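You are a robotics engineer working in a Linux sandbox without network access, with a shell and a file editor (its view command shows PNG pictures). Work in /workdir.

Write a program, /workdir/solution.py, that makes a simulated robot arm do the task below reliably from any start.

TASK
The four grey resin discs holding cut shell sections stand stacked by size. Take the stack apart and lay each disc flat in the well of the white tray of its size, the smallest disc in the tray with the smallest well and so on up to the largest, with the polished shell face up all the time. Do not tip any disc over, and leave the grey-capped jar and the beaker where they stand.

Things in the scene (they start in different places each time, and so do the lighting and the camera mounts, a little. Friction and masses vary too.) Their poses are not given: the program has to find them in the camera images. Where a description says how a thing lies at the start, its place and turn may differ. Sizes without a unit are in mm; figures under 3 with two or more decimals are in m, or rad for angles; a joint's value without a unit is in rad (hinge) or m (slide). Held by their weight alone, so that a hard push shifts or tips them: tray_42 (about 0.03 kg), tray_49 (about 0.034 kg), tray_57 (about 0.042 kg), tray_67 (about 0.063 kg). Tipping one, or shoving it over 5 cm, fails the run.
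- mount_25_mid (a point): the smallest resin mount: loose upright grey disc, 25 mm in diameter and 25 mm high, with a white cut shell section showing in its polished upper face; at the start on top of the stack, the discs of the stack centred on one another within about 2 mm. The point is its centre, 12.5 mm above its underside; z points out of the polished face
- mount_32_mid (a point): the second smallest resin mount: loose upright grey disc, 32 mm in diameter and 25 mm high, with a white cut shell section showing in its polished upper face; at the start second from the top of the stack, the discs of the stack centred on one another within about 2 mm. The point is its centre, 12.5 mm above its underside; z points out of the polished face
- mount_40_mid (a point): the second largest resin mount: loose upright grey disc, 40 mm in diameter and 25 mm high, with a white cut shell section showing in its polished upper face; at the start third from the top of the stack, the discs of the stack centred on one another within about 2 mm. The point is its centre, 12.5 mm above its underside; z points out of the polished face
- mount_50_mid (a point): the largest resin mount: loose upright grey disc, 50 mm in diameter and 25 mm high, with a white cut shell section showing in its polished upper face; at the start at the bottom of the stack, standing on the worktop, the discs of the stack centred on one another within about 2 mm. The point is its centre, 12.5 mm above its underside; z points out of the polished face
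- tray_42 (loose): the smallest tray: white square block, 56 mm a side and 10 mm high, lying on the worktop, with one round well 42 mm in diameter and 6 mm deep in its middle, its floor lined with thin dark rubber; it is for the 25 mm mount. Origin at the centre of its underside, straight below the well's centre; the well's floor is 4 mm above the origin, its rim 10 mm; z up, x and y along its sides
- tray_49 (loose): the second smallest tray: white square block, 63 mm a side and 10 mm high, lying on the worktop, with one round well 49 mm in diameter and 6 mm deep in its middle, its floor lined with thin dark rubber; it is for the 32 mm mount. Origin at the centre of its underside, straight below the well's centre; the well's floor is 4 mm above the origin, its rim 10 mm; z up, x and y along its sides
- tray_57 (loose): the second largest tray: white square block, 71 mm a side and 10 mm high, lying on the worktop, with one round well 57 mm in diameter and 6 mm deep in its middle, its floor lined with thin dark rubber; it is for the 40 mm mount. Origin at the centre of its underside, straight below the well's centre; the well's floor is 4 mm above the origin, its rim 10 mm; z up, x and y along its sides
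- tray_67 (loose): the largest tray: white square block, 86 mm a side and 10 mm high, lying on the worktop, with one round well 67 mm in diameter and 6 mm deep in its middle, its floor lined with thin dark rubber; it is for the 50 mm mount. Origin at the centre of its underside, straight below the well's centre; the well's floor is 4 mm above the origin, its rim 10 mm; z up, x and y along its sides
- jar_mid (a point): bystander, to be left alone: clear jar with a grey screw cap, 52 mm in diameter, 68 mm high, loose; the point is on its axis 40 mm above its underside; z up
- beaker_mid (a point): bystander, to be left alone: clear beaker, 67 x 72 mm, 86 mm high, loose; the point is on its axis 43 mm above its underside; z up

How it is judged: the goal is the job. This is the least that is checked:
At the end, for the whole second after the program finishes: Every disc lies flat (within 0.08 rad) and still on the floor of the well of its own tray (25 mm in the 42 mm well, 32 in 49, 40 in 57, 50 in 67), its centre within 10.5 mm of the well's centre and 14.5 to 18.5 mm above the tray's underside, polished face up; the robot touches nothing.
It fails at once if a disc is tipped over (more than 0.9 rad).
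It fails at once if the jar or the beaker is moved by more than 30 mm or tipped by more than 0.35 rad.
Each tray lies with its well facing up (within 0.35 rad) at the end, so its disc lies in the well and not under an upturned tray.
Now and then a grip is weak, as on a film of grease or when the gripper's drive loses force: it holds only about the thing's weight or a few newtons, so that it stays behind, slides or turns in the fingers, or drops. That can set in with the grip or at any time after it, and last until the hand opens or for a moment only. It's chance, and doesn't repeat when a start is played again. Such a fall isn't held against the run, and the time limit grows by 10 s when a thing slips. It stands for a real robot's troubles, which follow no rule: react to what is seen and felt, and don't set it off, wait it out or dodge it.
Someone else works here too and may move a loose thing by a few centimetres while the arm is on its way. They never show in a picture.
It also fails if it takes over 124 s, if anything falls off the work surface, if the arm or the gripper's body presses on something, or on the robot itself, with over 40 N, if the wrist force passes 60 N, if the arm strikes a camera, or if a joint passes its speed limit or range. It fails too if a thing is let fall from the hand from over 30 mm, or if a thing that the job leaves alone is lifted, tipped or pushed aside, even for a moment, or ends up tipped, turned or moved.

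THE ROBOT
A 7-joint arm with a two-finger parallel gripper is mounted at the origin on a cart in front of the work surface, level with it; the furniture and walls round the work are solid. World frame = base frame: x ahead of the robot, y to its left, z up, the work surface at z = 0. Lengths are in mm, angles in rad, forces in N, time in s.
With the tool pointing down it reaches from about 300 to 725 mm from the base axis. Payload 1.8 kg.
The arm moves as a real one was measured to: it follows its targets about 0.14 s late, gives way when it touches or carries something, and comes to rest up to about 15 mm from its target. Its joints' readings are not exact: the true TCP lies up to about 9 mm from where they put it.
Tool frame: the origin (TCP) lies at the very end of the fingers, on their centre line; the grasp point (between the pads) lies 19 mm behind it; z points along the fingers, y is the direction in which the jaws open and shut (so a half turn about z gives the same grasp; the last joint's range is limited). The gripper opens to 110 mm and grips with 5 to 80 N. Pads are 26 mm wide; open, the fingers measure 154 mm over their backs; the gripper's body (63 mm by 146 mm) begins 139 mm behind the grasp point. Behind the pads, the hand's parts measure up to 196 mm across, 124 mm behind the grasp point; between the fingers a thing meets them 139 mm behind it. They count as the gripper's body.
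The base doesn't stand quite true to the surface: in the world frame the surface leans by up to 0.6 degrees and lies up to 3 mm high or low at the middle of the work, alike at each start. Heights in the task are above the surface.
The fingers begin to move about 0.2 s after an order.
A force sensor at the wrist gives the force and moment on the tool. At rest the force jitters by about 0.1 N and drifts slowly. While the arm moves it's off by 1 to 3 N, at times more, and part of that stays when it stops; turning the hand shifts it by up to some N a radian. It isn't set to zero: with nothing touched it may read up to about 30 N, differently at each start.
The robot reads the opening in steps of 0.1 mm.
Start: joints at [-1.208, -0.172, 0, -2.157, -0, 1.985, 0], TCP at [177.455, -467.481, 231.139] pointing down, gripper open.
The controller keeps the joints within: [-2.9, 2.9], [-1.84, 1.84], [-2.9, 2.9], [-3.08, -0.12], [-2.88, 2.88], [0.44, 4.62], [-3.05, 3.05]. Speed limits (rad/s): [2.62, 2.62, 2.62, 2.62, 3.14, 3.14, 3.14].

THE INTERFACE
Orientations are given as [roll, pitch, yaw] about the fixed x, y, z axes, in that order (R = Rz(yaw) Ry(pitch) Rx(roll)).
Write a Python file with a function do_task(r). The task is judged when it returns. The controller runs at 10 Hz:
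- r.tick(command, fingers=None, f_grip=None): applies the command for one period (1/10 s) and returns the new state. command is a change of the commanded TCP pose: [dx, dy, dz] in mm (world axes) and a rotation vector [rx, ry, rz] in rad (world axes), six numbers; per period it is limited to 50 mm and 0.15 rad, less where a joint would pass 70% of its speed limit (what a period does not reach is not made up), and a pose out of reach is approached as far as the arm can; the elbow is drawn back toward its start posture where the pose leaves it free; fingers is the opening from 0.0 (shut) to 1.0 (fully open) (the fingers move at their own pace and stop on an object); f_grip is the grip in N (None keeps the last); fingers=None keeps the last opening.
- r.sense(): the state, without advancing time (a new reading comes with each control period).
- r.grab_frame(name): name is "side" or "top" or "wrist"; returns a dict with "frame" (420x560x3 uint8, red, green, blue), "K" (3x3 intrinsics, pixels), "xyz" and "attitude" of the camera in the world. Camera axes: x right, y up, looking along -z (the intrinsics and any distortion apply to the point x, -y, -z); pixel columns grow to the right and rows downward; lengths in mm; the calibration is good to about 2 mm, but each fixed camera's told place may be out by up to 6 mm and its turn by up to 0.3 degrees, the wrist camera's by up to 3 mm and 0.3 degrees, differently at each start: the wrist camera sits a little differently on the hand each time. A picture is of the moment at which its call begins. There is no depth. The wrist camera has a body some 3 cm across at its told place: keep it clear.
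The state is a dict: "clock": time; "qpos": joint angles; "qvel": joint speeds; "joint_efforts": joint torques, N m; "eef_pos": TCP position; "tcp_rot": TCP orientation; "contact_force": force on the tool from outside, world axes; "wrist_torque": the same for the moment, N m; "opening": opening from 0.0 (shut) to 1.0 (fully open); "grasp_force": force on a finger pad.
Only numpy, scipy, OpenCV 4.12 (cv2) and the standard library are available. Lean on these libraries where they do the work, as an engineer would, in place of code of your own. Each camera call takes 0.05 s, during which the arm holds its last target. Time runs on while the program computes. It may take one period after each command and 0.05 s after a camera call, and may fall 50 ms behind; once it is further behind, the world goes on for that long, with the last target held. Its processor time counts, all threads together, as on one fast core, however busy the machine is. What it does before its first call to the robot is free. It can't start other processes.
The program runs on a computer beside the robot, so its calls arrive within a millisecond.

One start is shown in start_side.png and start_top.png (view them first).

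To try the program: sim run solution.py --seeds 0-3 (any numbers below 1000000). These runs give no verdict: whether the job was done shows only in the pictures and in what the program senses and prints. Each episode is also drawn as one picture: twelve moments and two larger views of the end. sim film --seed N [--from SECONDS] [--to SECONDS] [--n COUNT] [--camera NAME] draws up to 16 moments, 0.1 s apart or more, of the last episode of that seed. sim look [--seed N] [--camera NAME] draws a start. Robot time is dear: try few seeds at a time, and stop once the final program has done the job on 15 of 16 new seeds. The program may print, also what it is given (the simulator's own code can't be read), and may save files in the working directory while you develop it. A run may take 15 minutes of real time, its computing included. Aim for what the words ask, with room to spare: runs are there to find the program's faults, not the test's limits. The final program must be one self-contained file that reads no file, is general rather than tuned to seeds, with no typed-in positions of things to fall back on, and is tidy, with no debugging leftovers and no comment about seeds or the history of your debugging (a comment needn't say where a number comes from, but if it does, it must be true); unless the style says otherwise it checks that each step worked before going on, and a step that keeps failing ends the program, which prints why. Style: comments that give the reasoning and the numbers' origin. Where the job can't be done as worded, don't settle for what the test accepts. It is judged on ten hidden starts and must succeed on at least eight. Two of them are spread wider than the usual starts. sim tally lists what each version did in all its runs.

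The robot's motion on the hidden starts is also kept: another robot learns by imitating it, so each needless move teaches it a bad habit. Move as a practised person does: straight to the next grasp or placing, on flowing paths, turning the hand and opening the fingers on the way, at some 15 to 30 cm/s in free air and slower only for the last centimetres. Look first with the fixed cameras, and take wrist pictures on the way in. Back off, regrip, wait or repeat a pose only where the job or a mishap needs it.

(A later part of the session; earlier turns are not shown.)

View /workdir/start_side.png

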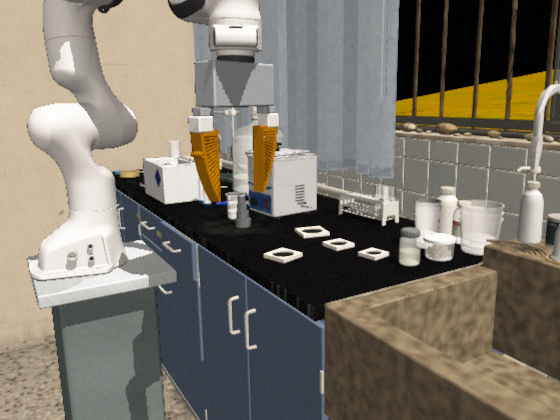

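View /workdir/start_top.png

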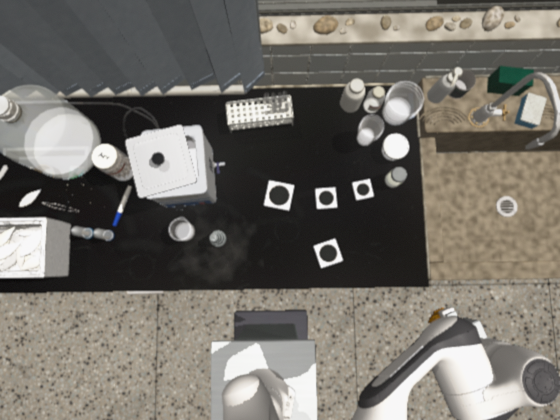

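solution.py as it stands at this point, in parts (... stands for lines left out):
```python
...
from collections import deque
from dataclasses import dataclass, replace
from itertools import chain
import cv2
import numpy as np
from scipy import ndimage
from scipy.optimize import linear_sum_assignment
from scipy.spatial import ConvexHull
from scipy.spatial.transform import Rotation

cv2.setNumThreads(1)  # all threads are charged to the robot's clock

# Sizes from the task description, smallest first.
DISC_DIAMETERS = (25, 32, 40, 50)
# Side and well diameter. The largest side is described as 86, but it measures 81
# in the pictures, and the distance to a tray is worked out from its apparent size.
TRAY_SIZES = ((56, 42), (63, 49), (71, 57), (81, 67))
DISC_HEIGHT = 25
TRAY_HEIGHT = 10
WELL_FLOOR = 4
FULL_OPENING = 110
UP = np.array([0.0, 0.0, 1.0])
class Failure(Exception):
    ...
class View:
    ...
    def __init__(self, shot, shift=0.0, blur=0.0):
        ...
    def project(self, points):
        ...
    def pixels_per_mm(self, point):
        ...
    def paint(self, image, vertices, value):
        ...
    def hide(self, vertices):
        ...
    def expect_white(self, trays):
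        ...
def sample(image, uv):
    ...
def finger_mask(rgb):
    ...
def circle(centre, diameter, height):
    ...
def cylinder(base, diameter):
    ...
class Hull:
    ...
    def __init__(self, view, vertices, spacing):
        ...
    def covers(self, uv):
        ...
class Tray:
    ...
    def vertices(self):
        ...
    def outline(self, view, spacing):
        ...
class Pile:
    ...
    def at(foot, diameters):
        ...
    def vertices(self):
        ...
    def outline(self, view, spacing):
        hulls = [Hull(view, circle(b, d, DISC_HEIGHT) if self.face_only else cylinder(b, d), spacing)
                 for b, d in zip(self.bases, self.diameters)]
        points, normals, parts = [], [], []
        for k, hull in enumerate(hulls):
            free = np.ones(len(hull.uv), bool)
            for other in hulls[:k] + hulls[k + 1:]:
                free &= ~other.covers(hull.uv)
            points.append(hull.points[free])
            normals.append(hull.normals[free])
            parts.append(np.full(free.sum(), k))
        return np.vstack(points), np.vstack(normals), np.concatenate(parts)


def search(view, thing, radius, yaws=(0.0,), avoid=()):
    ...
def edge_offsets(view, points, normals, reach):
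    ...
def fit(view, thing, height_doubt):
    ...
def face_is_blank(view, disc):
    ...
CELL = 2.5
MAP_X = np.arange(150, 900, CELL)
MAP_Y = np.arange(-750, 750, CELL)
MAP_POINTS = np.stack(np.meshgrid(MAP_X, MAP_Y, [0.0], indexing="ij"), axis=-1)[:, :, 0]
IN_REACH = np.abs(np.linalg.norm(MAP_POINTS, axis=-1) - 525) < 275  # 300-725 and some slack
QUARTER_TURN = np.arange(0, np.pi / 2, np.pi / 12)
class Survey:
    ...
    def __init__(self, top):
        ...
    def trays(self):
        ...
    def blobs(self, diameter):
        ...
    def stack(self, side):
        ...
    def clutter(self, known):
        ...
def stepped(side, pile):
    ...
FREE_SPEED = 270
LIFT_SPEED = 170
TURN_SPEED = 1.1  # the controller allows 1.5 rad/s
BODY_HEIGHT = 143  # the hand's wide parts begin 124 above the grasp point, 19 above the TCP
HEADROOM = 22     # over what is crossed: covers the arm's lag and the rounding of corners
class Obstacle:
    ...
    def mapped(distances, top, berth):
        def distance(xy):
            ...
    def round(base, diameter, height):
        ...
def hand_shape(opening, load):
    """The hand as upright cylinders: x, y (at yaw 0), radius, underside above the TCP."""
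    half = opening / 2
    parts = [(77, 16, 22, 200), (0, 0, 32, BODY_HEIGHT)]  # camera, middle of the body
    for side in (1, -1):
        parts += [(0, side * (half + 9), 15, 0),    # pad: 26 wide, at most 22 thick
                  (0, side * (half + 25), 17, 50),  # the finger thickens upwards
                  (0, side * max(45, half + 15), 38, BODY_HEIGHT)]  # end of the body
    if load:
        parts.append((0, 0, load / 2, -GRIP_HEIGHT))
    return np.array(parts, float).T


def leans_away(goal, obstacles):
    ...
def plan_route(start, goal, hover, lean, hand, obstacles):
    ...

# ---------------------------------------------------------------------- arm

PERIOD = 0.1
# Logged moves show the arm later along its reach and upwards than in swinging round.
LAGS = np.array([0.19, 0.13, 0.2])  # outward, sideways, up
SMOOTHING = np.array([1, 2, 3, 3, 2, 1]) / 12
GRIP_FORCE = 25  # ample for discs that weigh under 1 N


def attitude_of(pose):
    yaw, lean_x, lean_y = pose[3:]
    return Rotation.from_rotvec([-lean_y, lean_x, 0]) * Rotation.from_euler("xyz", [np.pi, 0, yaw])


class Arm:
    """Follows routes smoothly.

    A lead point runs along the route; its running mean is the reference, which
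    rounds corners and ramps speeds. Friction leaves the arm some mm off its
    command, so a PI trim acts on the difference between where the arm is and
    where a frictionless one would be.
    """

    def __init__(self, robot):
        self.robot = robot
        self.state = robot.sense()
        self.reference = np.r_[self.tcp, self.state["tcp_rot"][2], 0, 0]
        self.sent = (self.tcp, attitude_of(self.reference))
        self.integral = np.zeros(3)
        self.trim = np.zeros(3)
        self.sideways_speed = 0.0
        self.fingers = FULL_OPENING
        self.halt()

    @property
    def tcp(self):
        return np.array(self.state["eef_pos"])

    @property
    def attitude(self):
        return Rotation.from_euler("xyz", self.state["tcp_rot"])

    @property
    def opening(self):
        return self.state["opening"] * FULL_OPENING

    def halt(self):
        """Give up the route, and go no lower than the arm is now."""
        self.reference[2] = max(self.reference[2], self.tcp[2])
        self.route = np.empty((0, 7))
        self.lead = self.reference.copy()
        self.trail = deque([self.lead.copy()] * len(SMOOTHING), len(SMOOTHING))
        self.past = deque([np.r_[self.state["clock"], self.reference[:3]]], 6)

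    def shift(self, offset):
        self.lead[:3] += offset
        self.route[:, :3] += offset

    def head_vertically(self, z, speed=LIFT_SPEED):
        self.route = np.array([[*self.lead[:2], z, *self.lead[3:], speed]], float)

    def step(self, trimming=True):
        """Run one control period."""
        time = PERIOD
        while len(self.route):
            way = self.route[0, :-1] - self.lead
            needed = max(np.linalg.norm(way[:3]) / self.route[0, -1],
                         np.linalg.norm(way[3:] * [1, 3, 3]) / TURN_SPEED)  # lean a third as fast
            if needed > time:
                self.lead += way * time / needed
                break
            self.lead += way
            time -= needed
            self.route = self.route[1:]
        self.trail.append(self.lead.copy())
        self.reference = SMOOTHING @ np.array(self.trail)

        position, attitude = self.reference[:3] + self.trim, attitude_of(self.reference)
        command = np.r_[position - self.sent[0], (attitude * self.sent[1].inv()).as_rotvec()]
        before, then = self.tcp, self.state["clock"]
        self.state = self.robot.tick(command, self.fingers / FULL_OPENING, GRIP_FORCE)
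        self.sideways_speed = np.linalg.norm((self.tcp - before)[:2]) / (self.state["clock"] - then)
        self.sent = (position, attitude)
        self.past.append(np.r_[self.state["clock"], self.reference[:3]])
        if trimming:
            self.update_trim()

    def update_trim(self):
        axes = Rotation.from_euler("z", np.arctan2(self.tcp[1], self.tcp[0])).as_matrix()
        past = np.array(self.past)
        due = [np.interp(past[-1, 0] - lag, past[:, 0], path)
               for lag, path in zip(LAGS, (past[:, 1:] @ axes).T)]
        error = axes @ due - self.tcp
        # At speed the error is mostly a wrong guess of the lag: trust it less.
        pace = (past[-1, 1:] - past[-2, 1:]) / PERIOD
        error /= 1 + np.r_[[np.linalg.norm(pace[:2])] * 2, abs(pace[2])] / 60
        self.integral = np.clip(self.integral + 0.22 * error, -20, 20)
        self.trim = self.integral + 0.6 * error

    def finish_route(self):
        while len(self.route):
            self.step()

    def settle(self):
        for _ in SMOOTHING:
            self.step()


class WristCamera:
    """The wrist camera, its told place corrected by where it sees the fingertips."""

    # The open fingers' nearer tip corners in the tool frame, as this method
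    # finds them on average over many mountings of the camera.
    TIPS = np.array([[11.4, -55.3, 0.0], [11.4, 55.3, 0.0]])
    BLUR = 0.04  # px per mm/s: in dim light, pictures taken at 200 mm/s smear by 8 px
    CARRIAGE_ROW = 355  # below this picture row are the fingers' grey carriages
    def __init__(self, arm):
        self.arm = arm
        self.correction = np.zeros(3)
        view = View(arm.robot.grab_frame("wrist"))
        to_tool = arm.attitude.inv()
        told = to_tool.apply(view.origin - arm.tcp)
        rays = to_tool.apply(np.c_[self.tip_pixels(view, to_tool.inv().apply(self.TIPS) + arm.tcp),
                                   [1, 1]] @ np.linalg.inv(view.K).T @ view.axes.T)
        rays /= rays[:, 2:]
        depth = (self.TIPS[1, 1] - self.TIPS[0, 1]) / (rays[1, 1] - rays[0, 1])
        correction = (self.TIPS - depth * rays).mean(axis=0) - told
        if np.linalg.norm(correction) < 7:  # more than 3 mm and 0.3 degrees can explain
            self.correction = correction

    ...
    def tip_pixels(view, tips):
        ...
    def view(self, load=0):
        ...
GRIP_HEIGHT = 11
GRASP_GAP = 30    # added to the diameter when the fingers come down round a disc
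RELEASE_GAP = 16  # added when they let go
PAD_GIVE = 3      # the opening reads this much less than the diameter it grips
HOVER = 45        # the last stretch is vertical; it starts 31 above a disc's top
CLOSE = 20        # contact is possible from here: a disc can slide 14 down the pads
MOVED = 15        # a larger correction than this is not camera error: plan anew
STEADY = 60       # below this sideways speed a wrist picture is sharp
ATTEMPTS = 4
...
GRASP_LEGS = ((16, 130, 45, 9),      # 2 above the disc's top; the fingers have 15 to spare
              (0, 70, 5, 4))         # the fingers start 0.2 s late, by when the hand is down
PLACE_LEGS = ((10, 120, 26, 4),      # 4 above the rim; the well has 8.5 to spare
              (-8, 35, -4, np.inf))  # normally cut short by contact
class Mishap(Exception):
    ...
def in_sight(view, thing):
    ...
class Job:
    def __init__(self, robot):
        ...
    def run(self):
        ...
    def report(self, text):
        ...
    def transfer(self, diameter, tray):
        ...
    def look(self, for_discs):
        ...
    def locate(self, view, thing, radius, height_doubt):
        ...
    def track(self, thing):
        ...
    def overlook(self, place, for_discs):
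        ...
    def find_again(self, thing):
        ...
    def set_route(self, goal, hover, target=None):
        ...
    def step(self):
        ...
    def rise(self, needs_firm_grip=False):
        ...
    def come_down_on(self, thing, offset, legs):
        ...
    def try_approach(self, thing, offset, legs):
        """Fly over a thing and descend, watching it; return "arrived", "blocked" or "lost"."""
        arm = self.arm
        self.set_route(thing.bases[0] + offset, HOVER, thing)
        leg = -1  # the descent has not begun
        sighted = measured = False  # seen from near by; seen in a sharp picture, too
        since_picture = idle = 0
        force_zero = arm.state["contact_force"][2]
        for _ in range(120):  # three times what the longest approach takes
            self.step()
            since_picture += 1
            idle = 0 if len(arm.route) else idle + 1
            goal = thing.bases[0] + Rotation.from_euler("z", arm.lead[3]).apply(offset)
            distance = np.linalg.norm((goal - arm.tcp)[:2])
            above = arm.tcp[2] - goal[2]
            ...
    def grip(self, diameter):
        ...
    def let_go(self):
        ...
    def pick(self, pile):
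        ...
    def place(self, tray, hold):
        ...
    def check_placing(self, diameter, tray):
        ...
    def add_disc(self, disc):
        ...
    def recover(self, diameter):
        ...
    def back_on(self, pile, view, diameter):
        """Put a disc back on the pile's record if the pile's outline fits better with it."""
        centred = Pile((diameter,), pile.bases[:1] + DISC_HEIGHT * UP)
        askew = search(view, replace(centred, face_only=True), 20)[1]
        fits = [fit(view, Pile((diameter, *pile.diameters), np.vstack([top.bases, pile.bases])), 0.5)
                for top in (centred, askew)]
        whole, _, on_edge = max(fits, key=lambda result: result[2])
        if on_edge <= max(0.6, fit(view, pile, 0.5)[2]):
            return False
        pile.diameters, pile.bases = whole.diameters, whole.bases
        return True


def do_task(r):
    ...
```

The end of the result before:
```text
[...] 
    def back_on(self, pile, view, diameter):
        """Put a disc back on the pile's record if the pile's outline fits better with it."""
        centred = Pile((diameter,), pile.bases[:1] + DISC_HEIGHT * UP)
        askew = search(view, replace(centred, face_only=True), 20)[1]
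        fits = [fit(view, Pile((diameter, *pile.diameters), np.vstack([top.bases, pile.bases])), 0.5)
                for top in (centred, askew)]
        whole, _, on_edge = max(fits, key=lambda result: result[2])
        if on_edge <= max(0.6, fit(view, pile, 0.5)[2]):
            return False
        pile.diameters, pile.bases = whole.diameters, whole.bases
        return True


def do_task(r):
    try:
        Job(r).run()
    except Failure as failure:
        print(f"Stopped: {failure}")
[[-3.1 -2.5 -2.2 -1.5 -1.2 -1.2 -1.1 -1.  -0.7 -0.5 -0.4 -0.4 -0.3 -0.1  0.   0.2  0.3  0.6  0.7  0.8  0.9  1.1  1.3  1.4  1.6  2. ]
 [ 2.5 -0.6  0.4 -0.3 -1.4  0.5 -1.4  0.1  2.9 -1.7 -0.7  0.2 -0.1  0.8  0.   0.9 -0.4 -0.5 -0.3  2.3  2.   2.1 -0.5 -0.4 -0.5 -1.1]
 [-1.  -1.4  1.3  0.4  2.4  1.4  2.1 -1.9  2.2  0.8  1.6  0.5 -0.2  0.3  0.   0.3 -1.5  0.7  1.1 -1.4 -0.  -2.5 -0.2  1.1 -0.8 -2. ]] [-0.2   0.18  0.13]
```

```bash
cd /workdir; python3 - <<'E'
s=open('solution.py').read()
def rep(a,b):
    global s
    assert s.count(a)==1,(s.count(a),a);s=s.replace(a,b)
rep("""        hulls = [Hull(view, circle(b, d, DISC_HEIGHT) if self.face_only else cylinder(b, d), spacing)
                 for b, d in zip(self.bases, self.diameters)]
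""","""        bodies = [circle(b, d, DISC_HEIGHT) if self.face_only else cylinder(b, d)
                  for b, d in zip(self.bases, self.diameters)]
        hulls = [Hull(view, body, spacing) for body in bodies]
""")
rep("""        fits = [fit(view, Pile((diameter, *pile.diameters), np.vstack([top.bases, pile.bases])), 0.5)
""","""        diameters = (diameter, *pile.diameters)
        fits = [fit(view, Pile(diameters, np.vstack([top.bases, pile.bases])), 0.5)
""")
rep("in dim light, pictures taken at 200 mm/s smear by 8 px","some pictures taken at 200 mm/s smear by about 8 px")
rep("# ample for discs that weigh under 1 N","# ample: resin discs of these sizes weigh under 1 N")
rep("# three times what the longest approach takes","# 12 s; a long approach takes about 4")
rep("""    parts = [(77, 16, 22, 200), (0, 0, 32, BODY_HEIGHT)]  # camera, middle of the body
""","""    parts = [(77, 16, 22, 200),          # the camera, round its told place 221 above the TCP
             (0, 0, 32, BODY_HEIGHT)]    # the middle of the body, 63 thick
""")
rep("""        rays = to_tool.apply(np.c_[self.tip_pixels(view, to_tool.inv().apply(self.TIPS) + arm.tcp),
                                   [1, 1]] @ np.linalg.inv(view.K).T @ view.axes.T)
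""","""        pixels = self.tip_pixels(view, arm.tcp + arm.attitude.apply(self.TIPS))
        rays = to_tool.apply(np.c_[pixels, [1, 1]] @ np.linalg.inv(view.K).T @ view.axes.T)
""")
rep("< 7:  # more than 3 mm and 0.3 degrees can explain","< 7:  # any more is not down to 3 mm and 0.3 degrees")
rep("# Sizes from the task description, smallest first.","# Sizes from the task description, smallest first, but for one tray's side.")
open('solution.py','w').write(s)
E
python3 -m pyflakes solution.py 2>/dev/null; sed -n 1,75p solution.py; sim run solution.py --seeds 100-107
```

```text
"""Unstack four resin discs and lay each one in the well of its own tray.

The fixed cameras find the trays, the stack and whatever stands in the way. The
wrist camera then follows each target on the way in. Its pose comes from the
same joint readings as the TCP's, so their error drops out of what it measures.
Lengths are in mm, angles in rad, forces in N, times in s.
"""
from collections import deque
from dataclasses import dataclass, replace
from itertools import chain

import cv2
import numpy as np
from scipy import ndimage
from scipy.optimize import linear_sum_assignment
from scipy.spatial import ConvexHull
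from scipy.spatial.transform import Rotation

cv2.setNumThreads(1)  # all threads are charged to the robot's clock

# Sizes from the task description, smallest first, but for one tray's side.
DISC_DIAMETERS = (25, 32, 40, 50)
# Side and well diameter. The largest side is described as 86, but it measures 81
# in the pictures, and the distance to a tray is worked out from its apparent size.
TRAY_SIZES = ((56, 42), (63, 49), (71, 57), (81, 67))
DISC_HEIGHT = 25
TRAY_HEIGHT = 10
WELL_FLOOR = 4
FULL_OPENING = 110

UP = np.array([0.0, 0.0, 1.0])


class Failure(Exception):
    """A step cannot be done; the message says why."""


# ------------------------------------------------------------------ pictures

class View:
    """One picture and the camera that took it."""

    def __init__(self, shot, shift=0.0, blur=0.0):
        self.blur = blur  # length of the motion blur, px
        self.rgb = shot["frame"]
        self.K = np.asarray(shot["K"])
        self.origin = np.asarray(shot["xyz"]) + shift
        # Columns: image right, image down, line of sight.
        self.axes = Rotation.from_euler("xyz", shot["attitude"]).as_matrix() * [1, -1, -1]
        self.grey = cv2.cvtColor(self.rgb, cv2.COLOR_RGB2GRAY).astype(np.float32)
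        # On a log scale an edge is as strong in shadow as in full light.
        self.log = np.log(self.grey + 10)
        self.unhidden = np.ones_like(self.grey)
        self.polarity = np.ones_like(self.grey)  # -1 where the background is white

    def project(self, points):
        q = (points - self.origin) @ (self.K @ self.axes.T).T
        return q[..., :2] / q[..., 2:]

    def pixels_per_mm(self, point):
        return self.K[0, 0] / np.linalg.norm(point - self.origin)

    def paint(self, image, vertices, value):
        if ((vertices - self.origin) @ self.axes[:, 2]).min() < 10:  # not in front of the lens
            return
        hull = cv2.convexHull(np.rint(self.project(vertices)).astype(np.int32))
        cv2.fillConvexPoly(image, hull, value)

    def hide(self, vertices):
        """Ignore the part of the picture that a convex body covers."""
        self.paint(self.unhidden, vertices, 0)

    def expect_white(self, trays):
        """In front of a tray's rim a disc is the darker side of its outline."""
        for tray in trays:
seed 100: ran (30.72 s, 0.17 s of it while the program computed)
  peaks (forces smoothed over 0.04 s; joint_speed as a share of its limit): {'wrist_N': 6.14, 'joint_speed': 0.36}
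  printed:
    8.9 s: the 25 mm disc lies in its well, 3.7 mm off centre
    15.1 s: the 32 mm disc lies in its well, 0.8 mm off centre
    21.5 s: the 40 mm disc lies in its well, 1.0 mm off centre
    28.8 s: the 50 mm disc lies in its well, 1.4 mm off centre
seed 101: ran (35.54 s, 0.24 s of it while the program computed)
  peaks (forces smoothed over 0.04 s; joint_speed as a share of its limit): {'wrist_N': 5.75, 'joint_speed': 0.26}
  printed:
    8.9 s: the 25 mm disc lies in its well, 2.2 mm off centre
    15.9 s: the 32 mm disc lies in its well, 2.0 mm off centre
    24.0 s: the 40 mm disc lies in its well, 3.2 mm off centre
    33.6 s: the 50 mm disc lies in its well, 2.0 mm off centre
seed 102: ran (34.43 s, 0.28 s of it while the program computed)
  peaks (forces smoothed over 0.04 s; joint_speed as a share of its limit): {'wrist_N': 5.31, 'joint_speed': 0.33}; upsets: ['tray_42 was moved 26 mm at 4.9 s']
  printed:
    8.2 s: the 25 mm disc lies in its well, 3.1 mm off centre
    15.3 s: the 32 mm disc lies in its well, 1.8 mm off centre
    24.3 s: the 40 mm disc lies in its well, 1.8 mm off centre
    32.5 s: the 50 mm disc lies in its well, 1.3 mm off centre
seed 103: ran (33.5 s, 0.2 s of it while the program computed)
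  peaks (forces smoothed over 0.04 s; joint_speed as a share of its limit): {'wrist_N': 7.3, 'joint_speed': 0.37}; upsets: ['tray_42 was moved 18 mm at 2.0 s']
  printed:
    8.2 s: the 25 mm disc lies in its well, 0.7 mm off centre
    15.6 s: the 32 mm disc lies in its well, 1.2 mm off centre
    23.7 s: the 40 mm disc lies in its well, 2.0 mm off centre
    31.6 s: the 50 mm disc lies in its well, 1.3 mm off centre
seed 104: ran (31.5 s, 0.15 s of it while the program computed)
  peaks (forces smoothed over 0.04 s; joint_speed as a share of its limit): {'wrist_N': 6.44, 'joint_speed': 0.44}
  printed:
    8.8 s: the 25 mm disc lies in its well, 1.7 mm off centre
    16.7 s: the 32 mm disc lies in its well, 0.7 mm off centre
    22.8 s: the 40 mm disc lies in its well, 1.2 mm off centre
    29.6 s: the 50 mm disc lies in its well, 1.9 mm off centre
seed 105: ran (31.54 s, 0.14 s of it while the program computed)
  peaks (forces smoothed over 0.04 s; joint_speed as a share of its limit): {'wrist_N': 6.08, 'joint_speed': 0.41}; upsets: ['tray_42 was moved 29 mm at 2.4 s']
  printed:
    7.8 s: the 25 mm disc lies in its well, 1.7 mm off centre
    14.2 s: the 32 mm disc lies in its well, 0.2 mm off centre
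    17.3 s: the grip on the 40 mm disc is weak: gripping again
    22.2 s: the 40 mm disc lies in its well, 1.3 mm off centre
    29.6 s: the 50 mm disc lies in its well, 2.0 mm off centre
seed 106: ran (31.09 s, 0.24 s of it while the program computed)
  peaks (forces smoothed over 0.04 s; joint_speed as a share of its limit): {'wrist_N': 6.13, 'joint_speed': 0.34}
  printed:
    8.5 s: the 25 mm disc lies in its well, 2.3 mm off centre
    16.0 s: the 32 mm disc lies in its well, 1.1 mm off centre
    22.9 s: the 40 mm disc lies in its well, 1.6 mm off centre
    29.1 s: the 50 mm disc lies in its well, 0.7 mm off centre
seed 107: ran (30.57 s, 0.22 s of it while the program computed)
  peaks (forces smoothed over 0.04 s; joint_speed as a share of its limit): {'wrist_N': 6.5, 'joint_speed': 0.31}
  printed:
    7.8 s: the 25 mm disc lies in its well, 2.4 mm off centre
    14.8 s: the 32 mm disc lies in its well, 1.3 mm off centre
    22.0 s: the 40 mm disc lies in its well, 1.7 mm off centre
    28.6 s: the 50 mm disc lies in its well, 0.3 mm off centre
seed 100 drawn, picture: /workdir/pics/film_58_100.png
seed 101 drawn, picture: /workdir/pics/film_58_101.png
seed 102 drawn, picture: /workdir/pics/film_58_102.png
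seed 103 drawn, picture: /workdir/pics/film_58_103.png
seed 104 drawn, picture: /workdir/pics/film_58_104.png
seed 105 drawn, picture: /workdir/pics/film_58_105.png
seed 106 drawn, picture: /workdir/pics/film_58_106.png
seed 107 drawn, picture: /workdir/pics/film_58_107.png
8 run
```

```bash
cd /workdir; sim run solution.py --seeds 108-115; python3 - <<'E'
import cv2,glob,numpy as np
ims=[]
for s in range(100,116):
    im=cv2.imread(sorted(glob.glob('pics/film_*_%d.png'%s))[-1]);t=im[675:,600:][90:330,140:480]
    t=cv2.resize(t,None,fx=1.45,fy=1.45,interpolation=cv2.INTER_CUBIC);cv2.putText(t,str(s),(5,20),0,.7,(0,0,255),2);ims.append(t)
cv2.imwrite('a.png',np.vstack([np.hstack(ims[i:i+4]) for i in range(0,16,4)]))
E
sim tally | tail -15
```

View /workdir/a.png

```text
seed 108: ran (31.6 s, 0.2 s of it while the program computed)
  peaks (forces smoothed over 0.04 s; joint_speed as a share of its limit): {'wrist_N': 7.14, 'joint_speed': 0.41}; upsets: ['tray_42 was moved 27 mm at 1.5 s']
  printed:
    8.2 s: the 25 mm disc lies in its well, 3.7 mm off centre
    15.2 s: the 32 mm disc lies in its well, 2.3 mm off centre
    22.6 s: the 40 mm disc lies in its well, 0.3 mm off centre
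    29.6 s: the 50 mm disc lies in its well, 1.9 mm off centre
seed 109: ran (31.96 s, 0.16 s of it while the program computed)
  peaks (forces smoothed over 0.04 s; joint_speed as a share of its limit): {'wrist_N': 5.96, 'joint_speed': 0.46}
  printed:
    9.2 s: the 25 mm disc lies in its well, 1.1 mm off centre
    15.5 s: the 32 mm disc lies in its well, 0.4 mm off centre
    22.6 s: the 40 mm disc lies in its well, 0.5 mm off centre
    30.0 s: the 50 mm disc lies in its well, 2.7 mm off centre
seed 110: ran (37.19 s, 0.24 s of it while the program computed)
  peaks (forces smoothed over 0.04 s; joint_speed as a share of its limit): {'wrist_N': 4.17, 'joint_speed': 0.41}
  printed:
    9.3 s: the 25 mm disc lies in its well, 3.5 mm off centre
    16.0 s: the 32 mm disc lies in its well, 2.1 mm off centre
    23.9 s: the 40 mm disc lies in its well, 0.9 mm off centre
    35.2 s: the 50 mm disc lies in its well, 0.7 mm off centre
seed 111: ran (30.28 s, 0.18 s of it while the program computed)
  peaks (forces smoothed over 0.04 s; joint_speed as a share of its limit): {'wrist_N': 6.89, 'joint_speed': 0.28}
  printed:
    7.6 s: the 25 mm disc lies in its well, 2.9 mm off centre
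    14.3 s: the 32 mm disc lies in its well, 2.2 mm off centre
    21.5 s: the 40 mm disc lies in its well, 2.1 mm off centre
    24.1 s: the grip on the 50 mm disc is weak: gripping again
    28.3 s: the 50 mm disc lies in its well, 0.3 mm off centre
seed 112: ran (32.17 s, 0.17 s of it while the program computed)
  peaks (forces smoothed over 0.04 s; joint_speed as a share of its limit): {'wrist_N': 6.64, 'joint_speed': 0.3}
  printed:
    9.1 s: the 25 mm disc lies in its well, 1.8 mm off centre
    16.7 s: the 32 mm disc lies in its well, 1.7 mm off centre
    23.5 s: the 40 mm disc lies in its well, 0.6 mm off centre
    30.2 s: the 50 mm disc lies in its well, 1.0 mm off centre
seed 113: ran (33.39 s, 0.24 s of it while the program computed)
  peaks (forces smoothed over 0.04 s; joint_speed as a share of its limit): {'wrist_N': 8.14, 'joint_speed': 0.34}
  printed:
    9.5 s: the 25 mm disc lies in its well, 0.9 mm off centre
    17.5 s: the 32 mm disc lies in its well, 0.3 mm off centre
    24.7 s: the 40 mm disc lies in its well, 0.9 mm off centre
    31.4 s: the 50 mm disc lies in its well, 0.6 mm off centre
seed 114: ran (30.35 s, 0.15 s of it while the program computed)
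  peaks (forces smoothed over 0.04 s; joint_speed as a share of its limit): {'wrist_N': 7.91, 'joint_speed': 0.41}
  printed:
    9.7 s: the 25 mm disc lies in its well, 1.3 mm off centre
    16.2 s: the 32 mm disc lies in its well, 1.1 mm off centre
    22.3 s: the 40 mm disc lies in its well, 1.3 mm off centre
    28.4 s: the 50 mm disc lies in its well, 1.0 mm off centre
seed 115: ran (32.65 s, 0.2 s of it while the program computed)
  peaks (forces smoothed over 0.04 s; joint_speed as a share of its limit): {'wrist_N': 6.81, 'joint_speed': 0.39}
  printed:
    8.3 s: the 25 mm disc lies in its well, 0.6 mm off centre
    15.2 s: the 32 mm disc lies in its well, 1.2 mm off centre
    23.4 s: the 40 mm disc lies in its well, 1.2 mm off centre
    30.7 s: the 50 mm disc lies in its well, 0.3 mm off centre
seed 108 drawn, picture: /workdir/pics/film_66_108.png
seed 109 drawn, picture: /workdir/pics/film_66_109.png
seed 110 drawn, picture: /workdir/pics/film_66_110.png
seed 111 drawn, picture: /workdir/pics/film_66_111.png
seed 112 drawn, picture: /workdir/pics/film_66_112.png
seed 113 drawn, picture: /workdir/pics/film_66_113.png
seed 114 drawn, picture: /workdir/pics/film_66_114.png
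seed 115 drawn, picture: /workdir/pics/film_66_115.png
8 run
versions 1-1: 1 runs
version 2, probe.py: 16 runs, on seeds 0-15; peak wrist force 0 N, highest fall 0 mm, largest shift of a thing to be left alone 0 mm
version 3, probe2.py: 1 runs, on seeds 0; peak wrist force 2 N, highest fall 0 mm, largest shift of a thing to be left alone 0 mm
version 4, dev.py: 1 runs, on seeds 0; peak wrist force 2 N, highest fall 0 mm, largest shift of a thing to be left alone 0 mm
version 5, dev.py: 2 runs, on seeds 0-1; peak wrist force 6 N, highest fall 3 mm, largest shift of a thing to be left alone 179 mm
version 6, dev.py: 4 runs, on seeds 1-4; peak wrist force 7 N, highest fall 0 mm, largest shift of a thing to be left alone 0 mm
version 7, dev.py: 8 runs, on seeds 5-12; peak wrist force 8 N, highest fall 0 mm, largest shift of a thing to be left alone 0 mm
version 8, dev.py: 1 runs, on seeds 9; peak wrist force 6 N, highest fall 0 mm, largest shift of a thing to be left alone 0 mm
version 9, dev2.py: 3 runs, on seeds 13-15; peak wrist force 6 N, highest fall 62 mm, largest shift of a thing to be left alone 0 mm
version 10, dev.py: 4 runs, on seeds 15-18; peak wrist force 11 N, highest fall 0 mm, largest shift of a thing to be left alone 0 mm
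version 11, dev.py: 1 runs, on seeds 18; peak wrist force 7 N, highest fall 0 mm, largest shift of a thing to be left alone 0 mm
version 12, dev.py: 8 runs, on seeds 18-25; peak wrist force 8 N, highest fall 0 mm, largest shift of a thing to be left alone 0 mm
version 13, solution.py as it stands: 16 runs, on seeds 100-115; peak wrist force 8 N, highest fall 2 mm, largest shift of a thing to be left alone 0 mm
```

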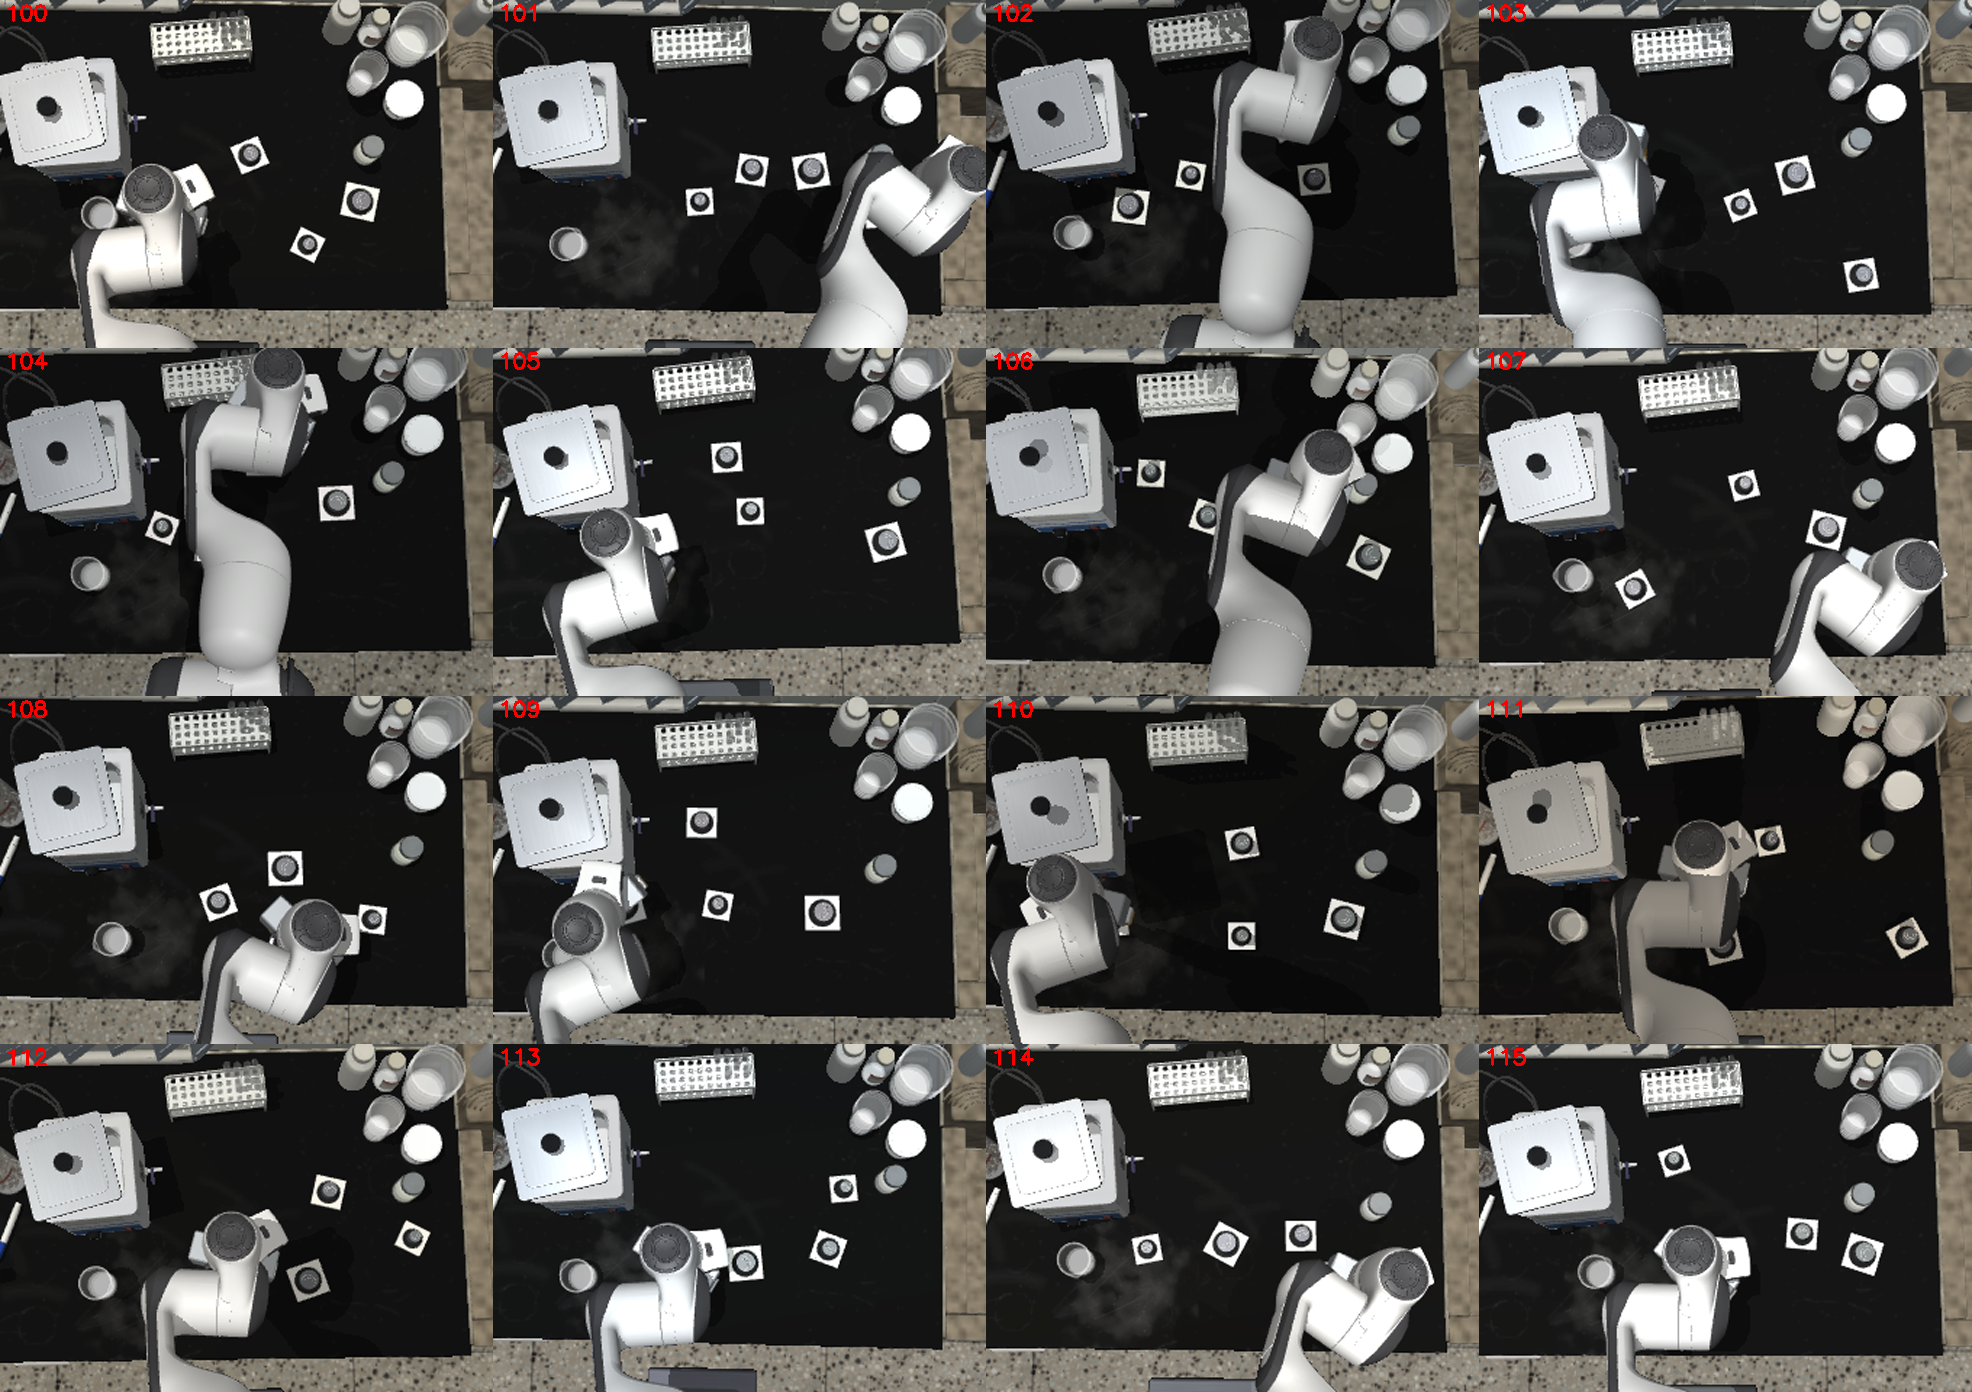

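```bash
cd /workdir; python3 - <<'E'
import cv2,glob,numpy as np
ims=[]
for s in range(100,116):
    im=cv2.imread(sorted(glob.glob('pics/film_*_%d.png'%s))[-1]);t=im[675:,:600][110:370,190:470].copy()
    cv2.putText(t,str(s),(5,20),0,.7,(0,0,255),2);ims.append(t)
cv2.imwrite('a.png',np.vstack([np.hstack(ims[i:i+4]) for i in range(0,16,4)]))
E
sim film --seed 110 --from 26 --to 37 --n 16 --camera side; cp $(ls -t pics/part*110.png|head -1) b.png
```

View /workdir/a.png

View /workdir/b.png

```text
picture: /workdir/pics/part_2_110.png
```

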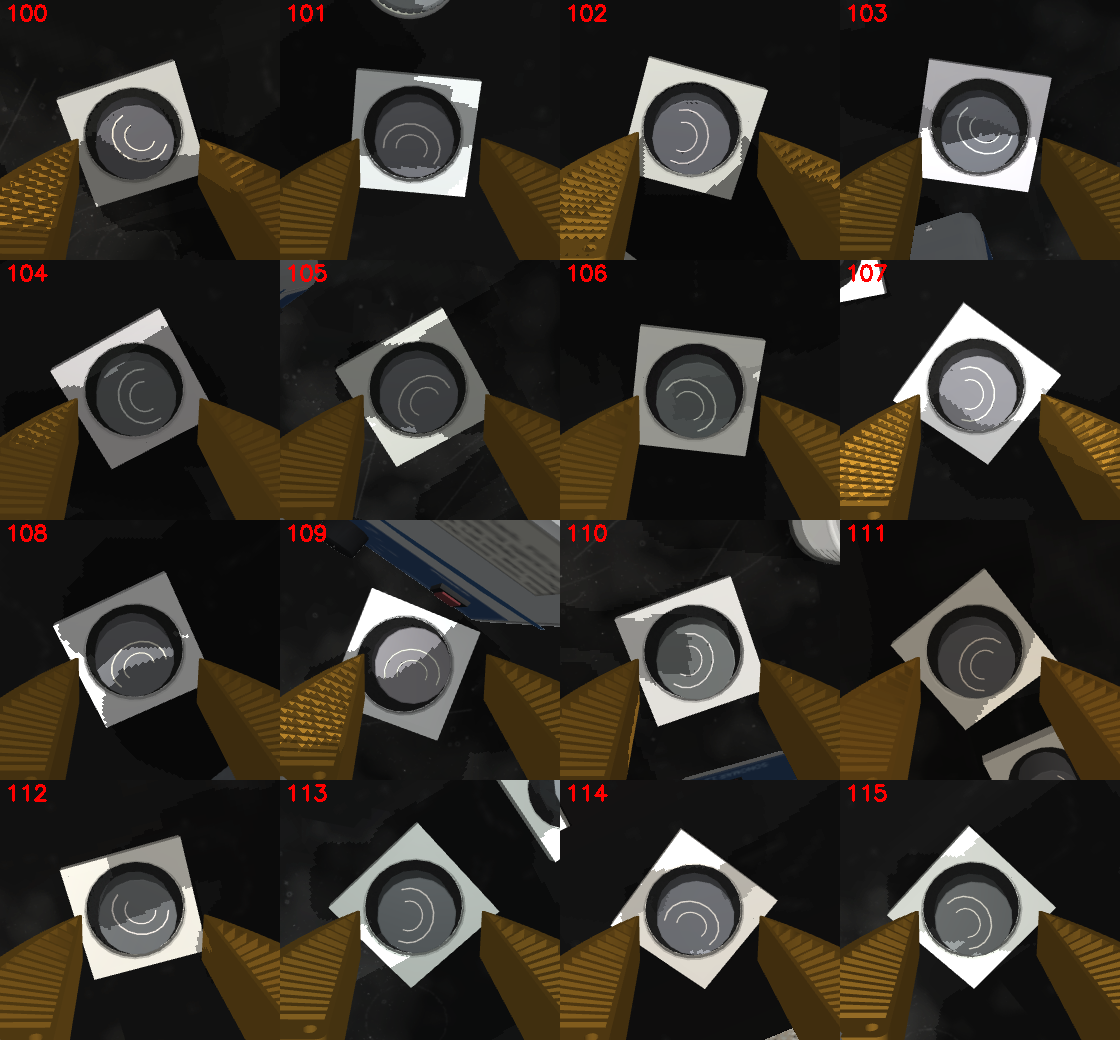

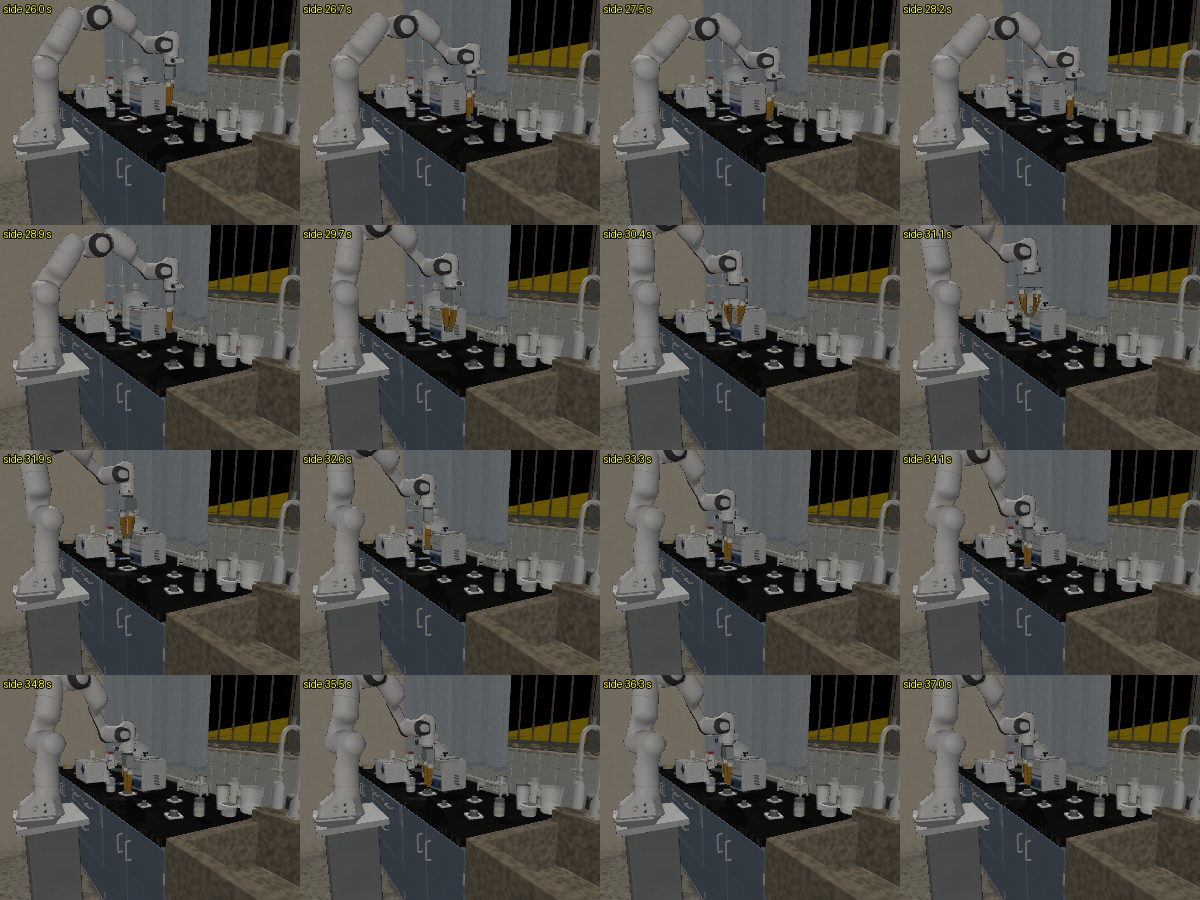

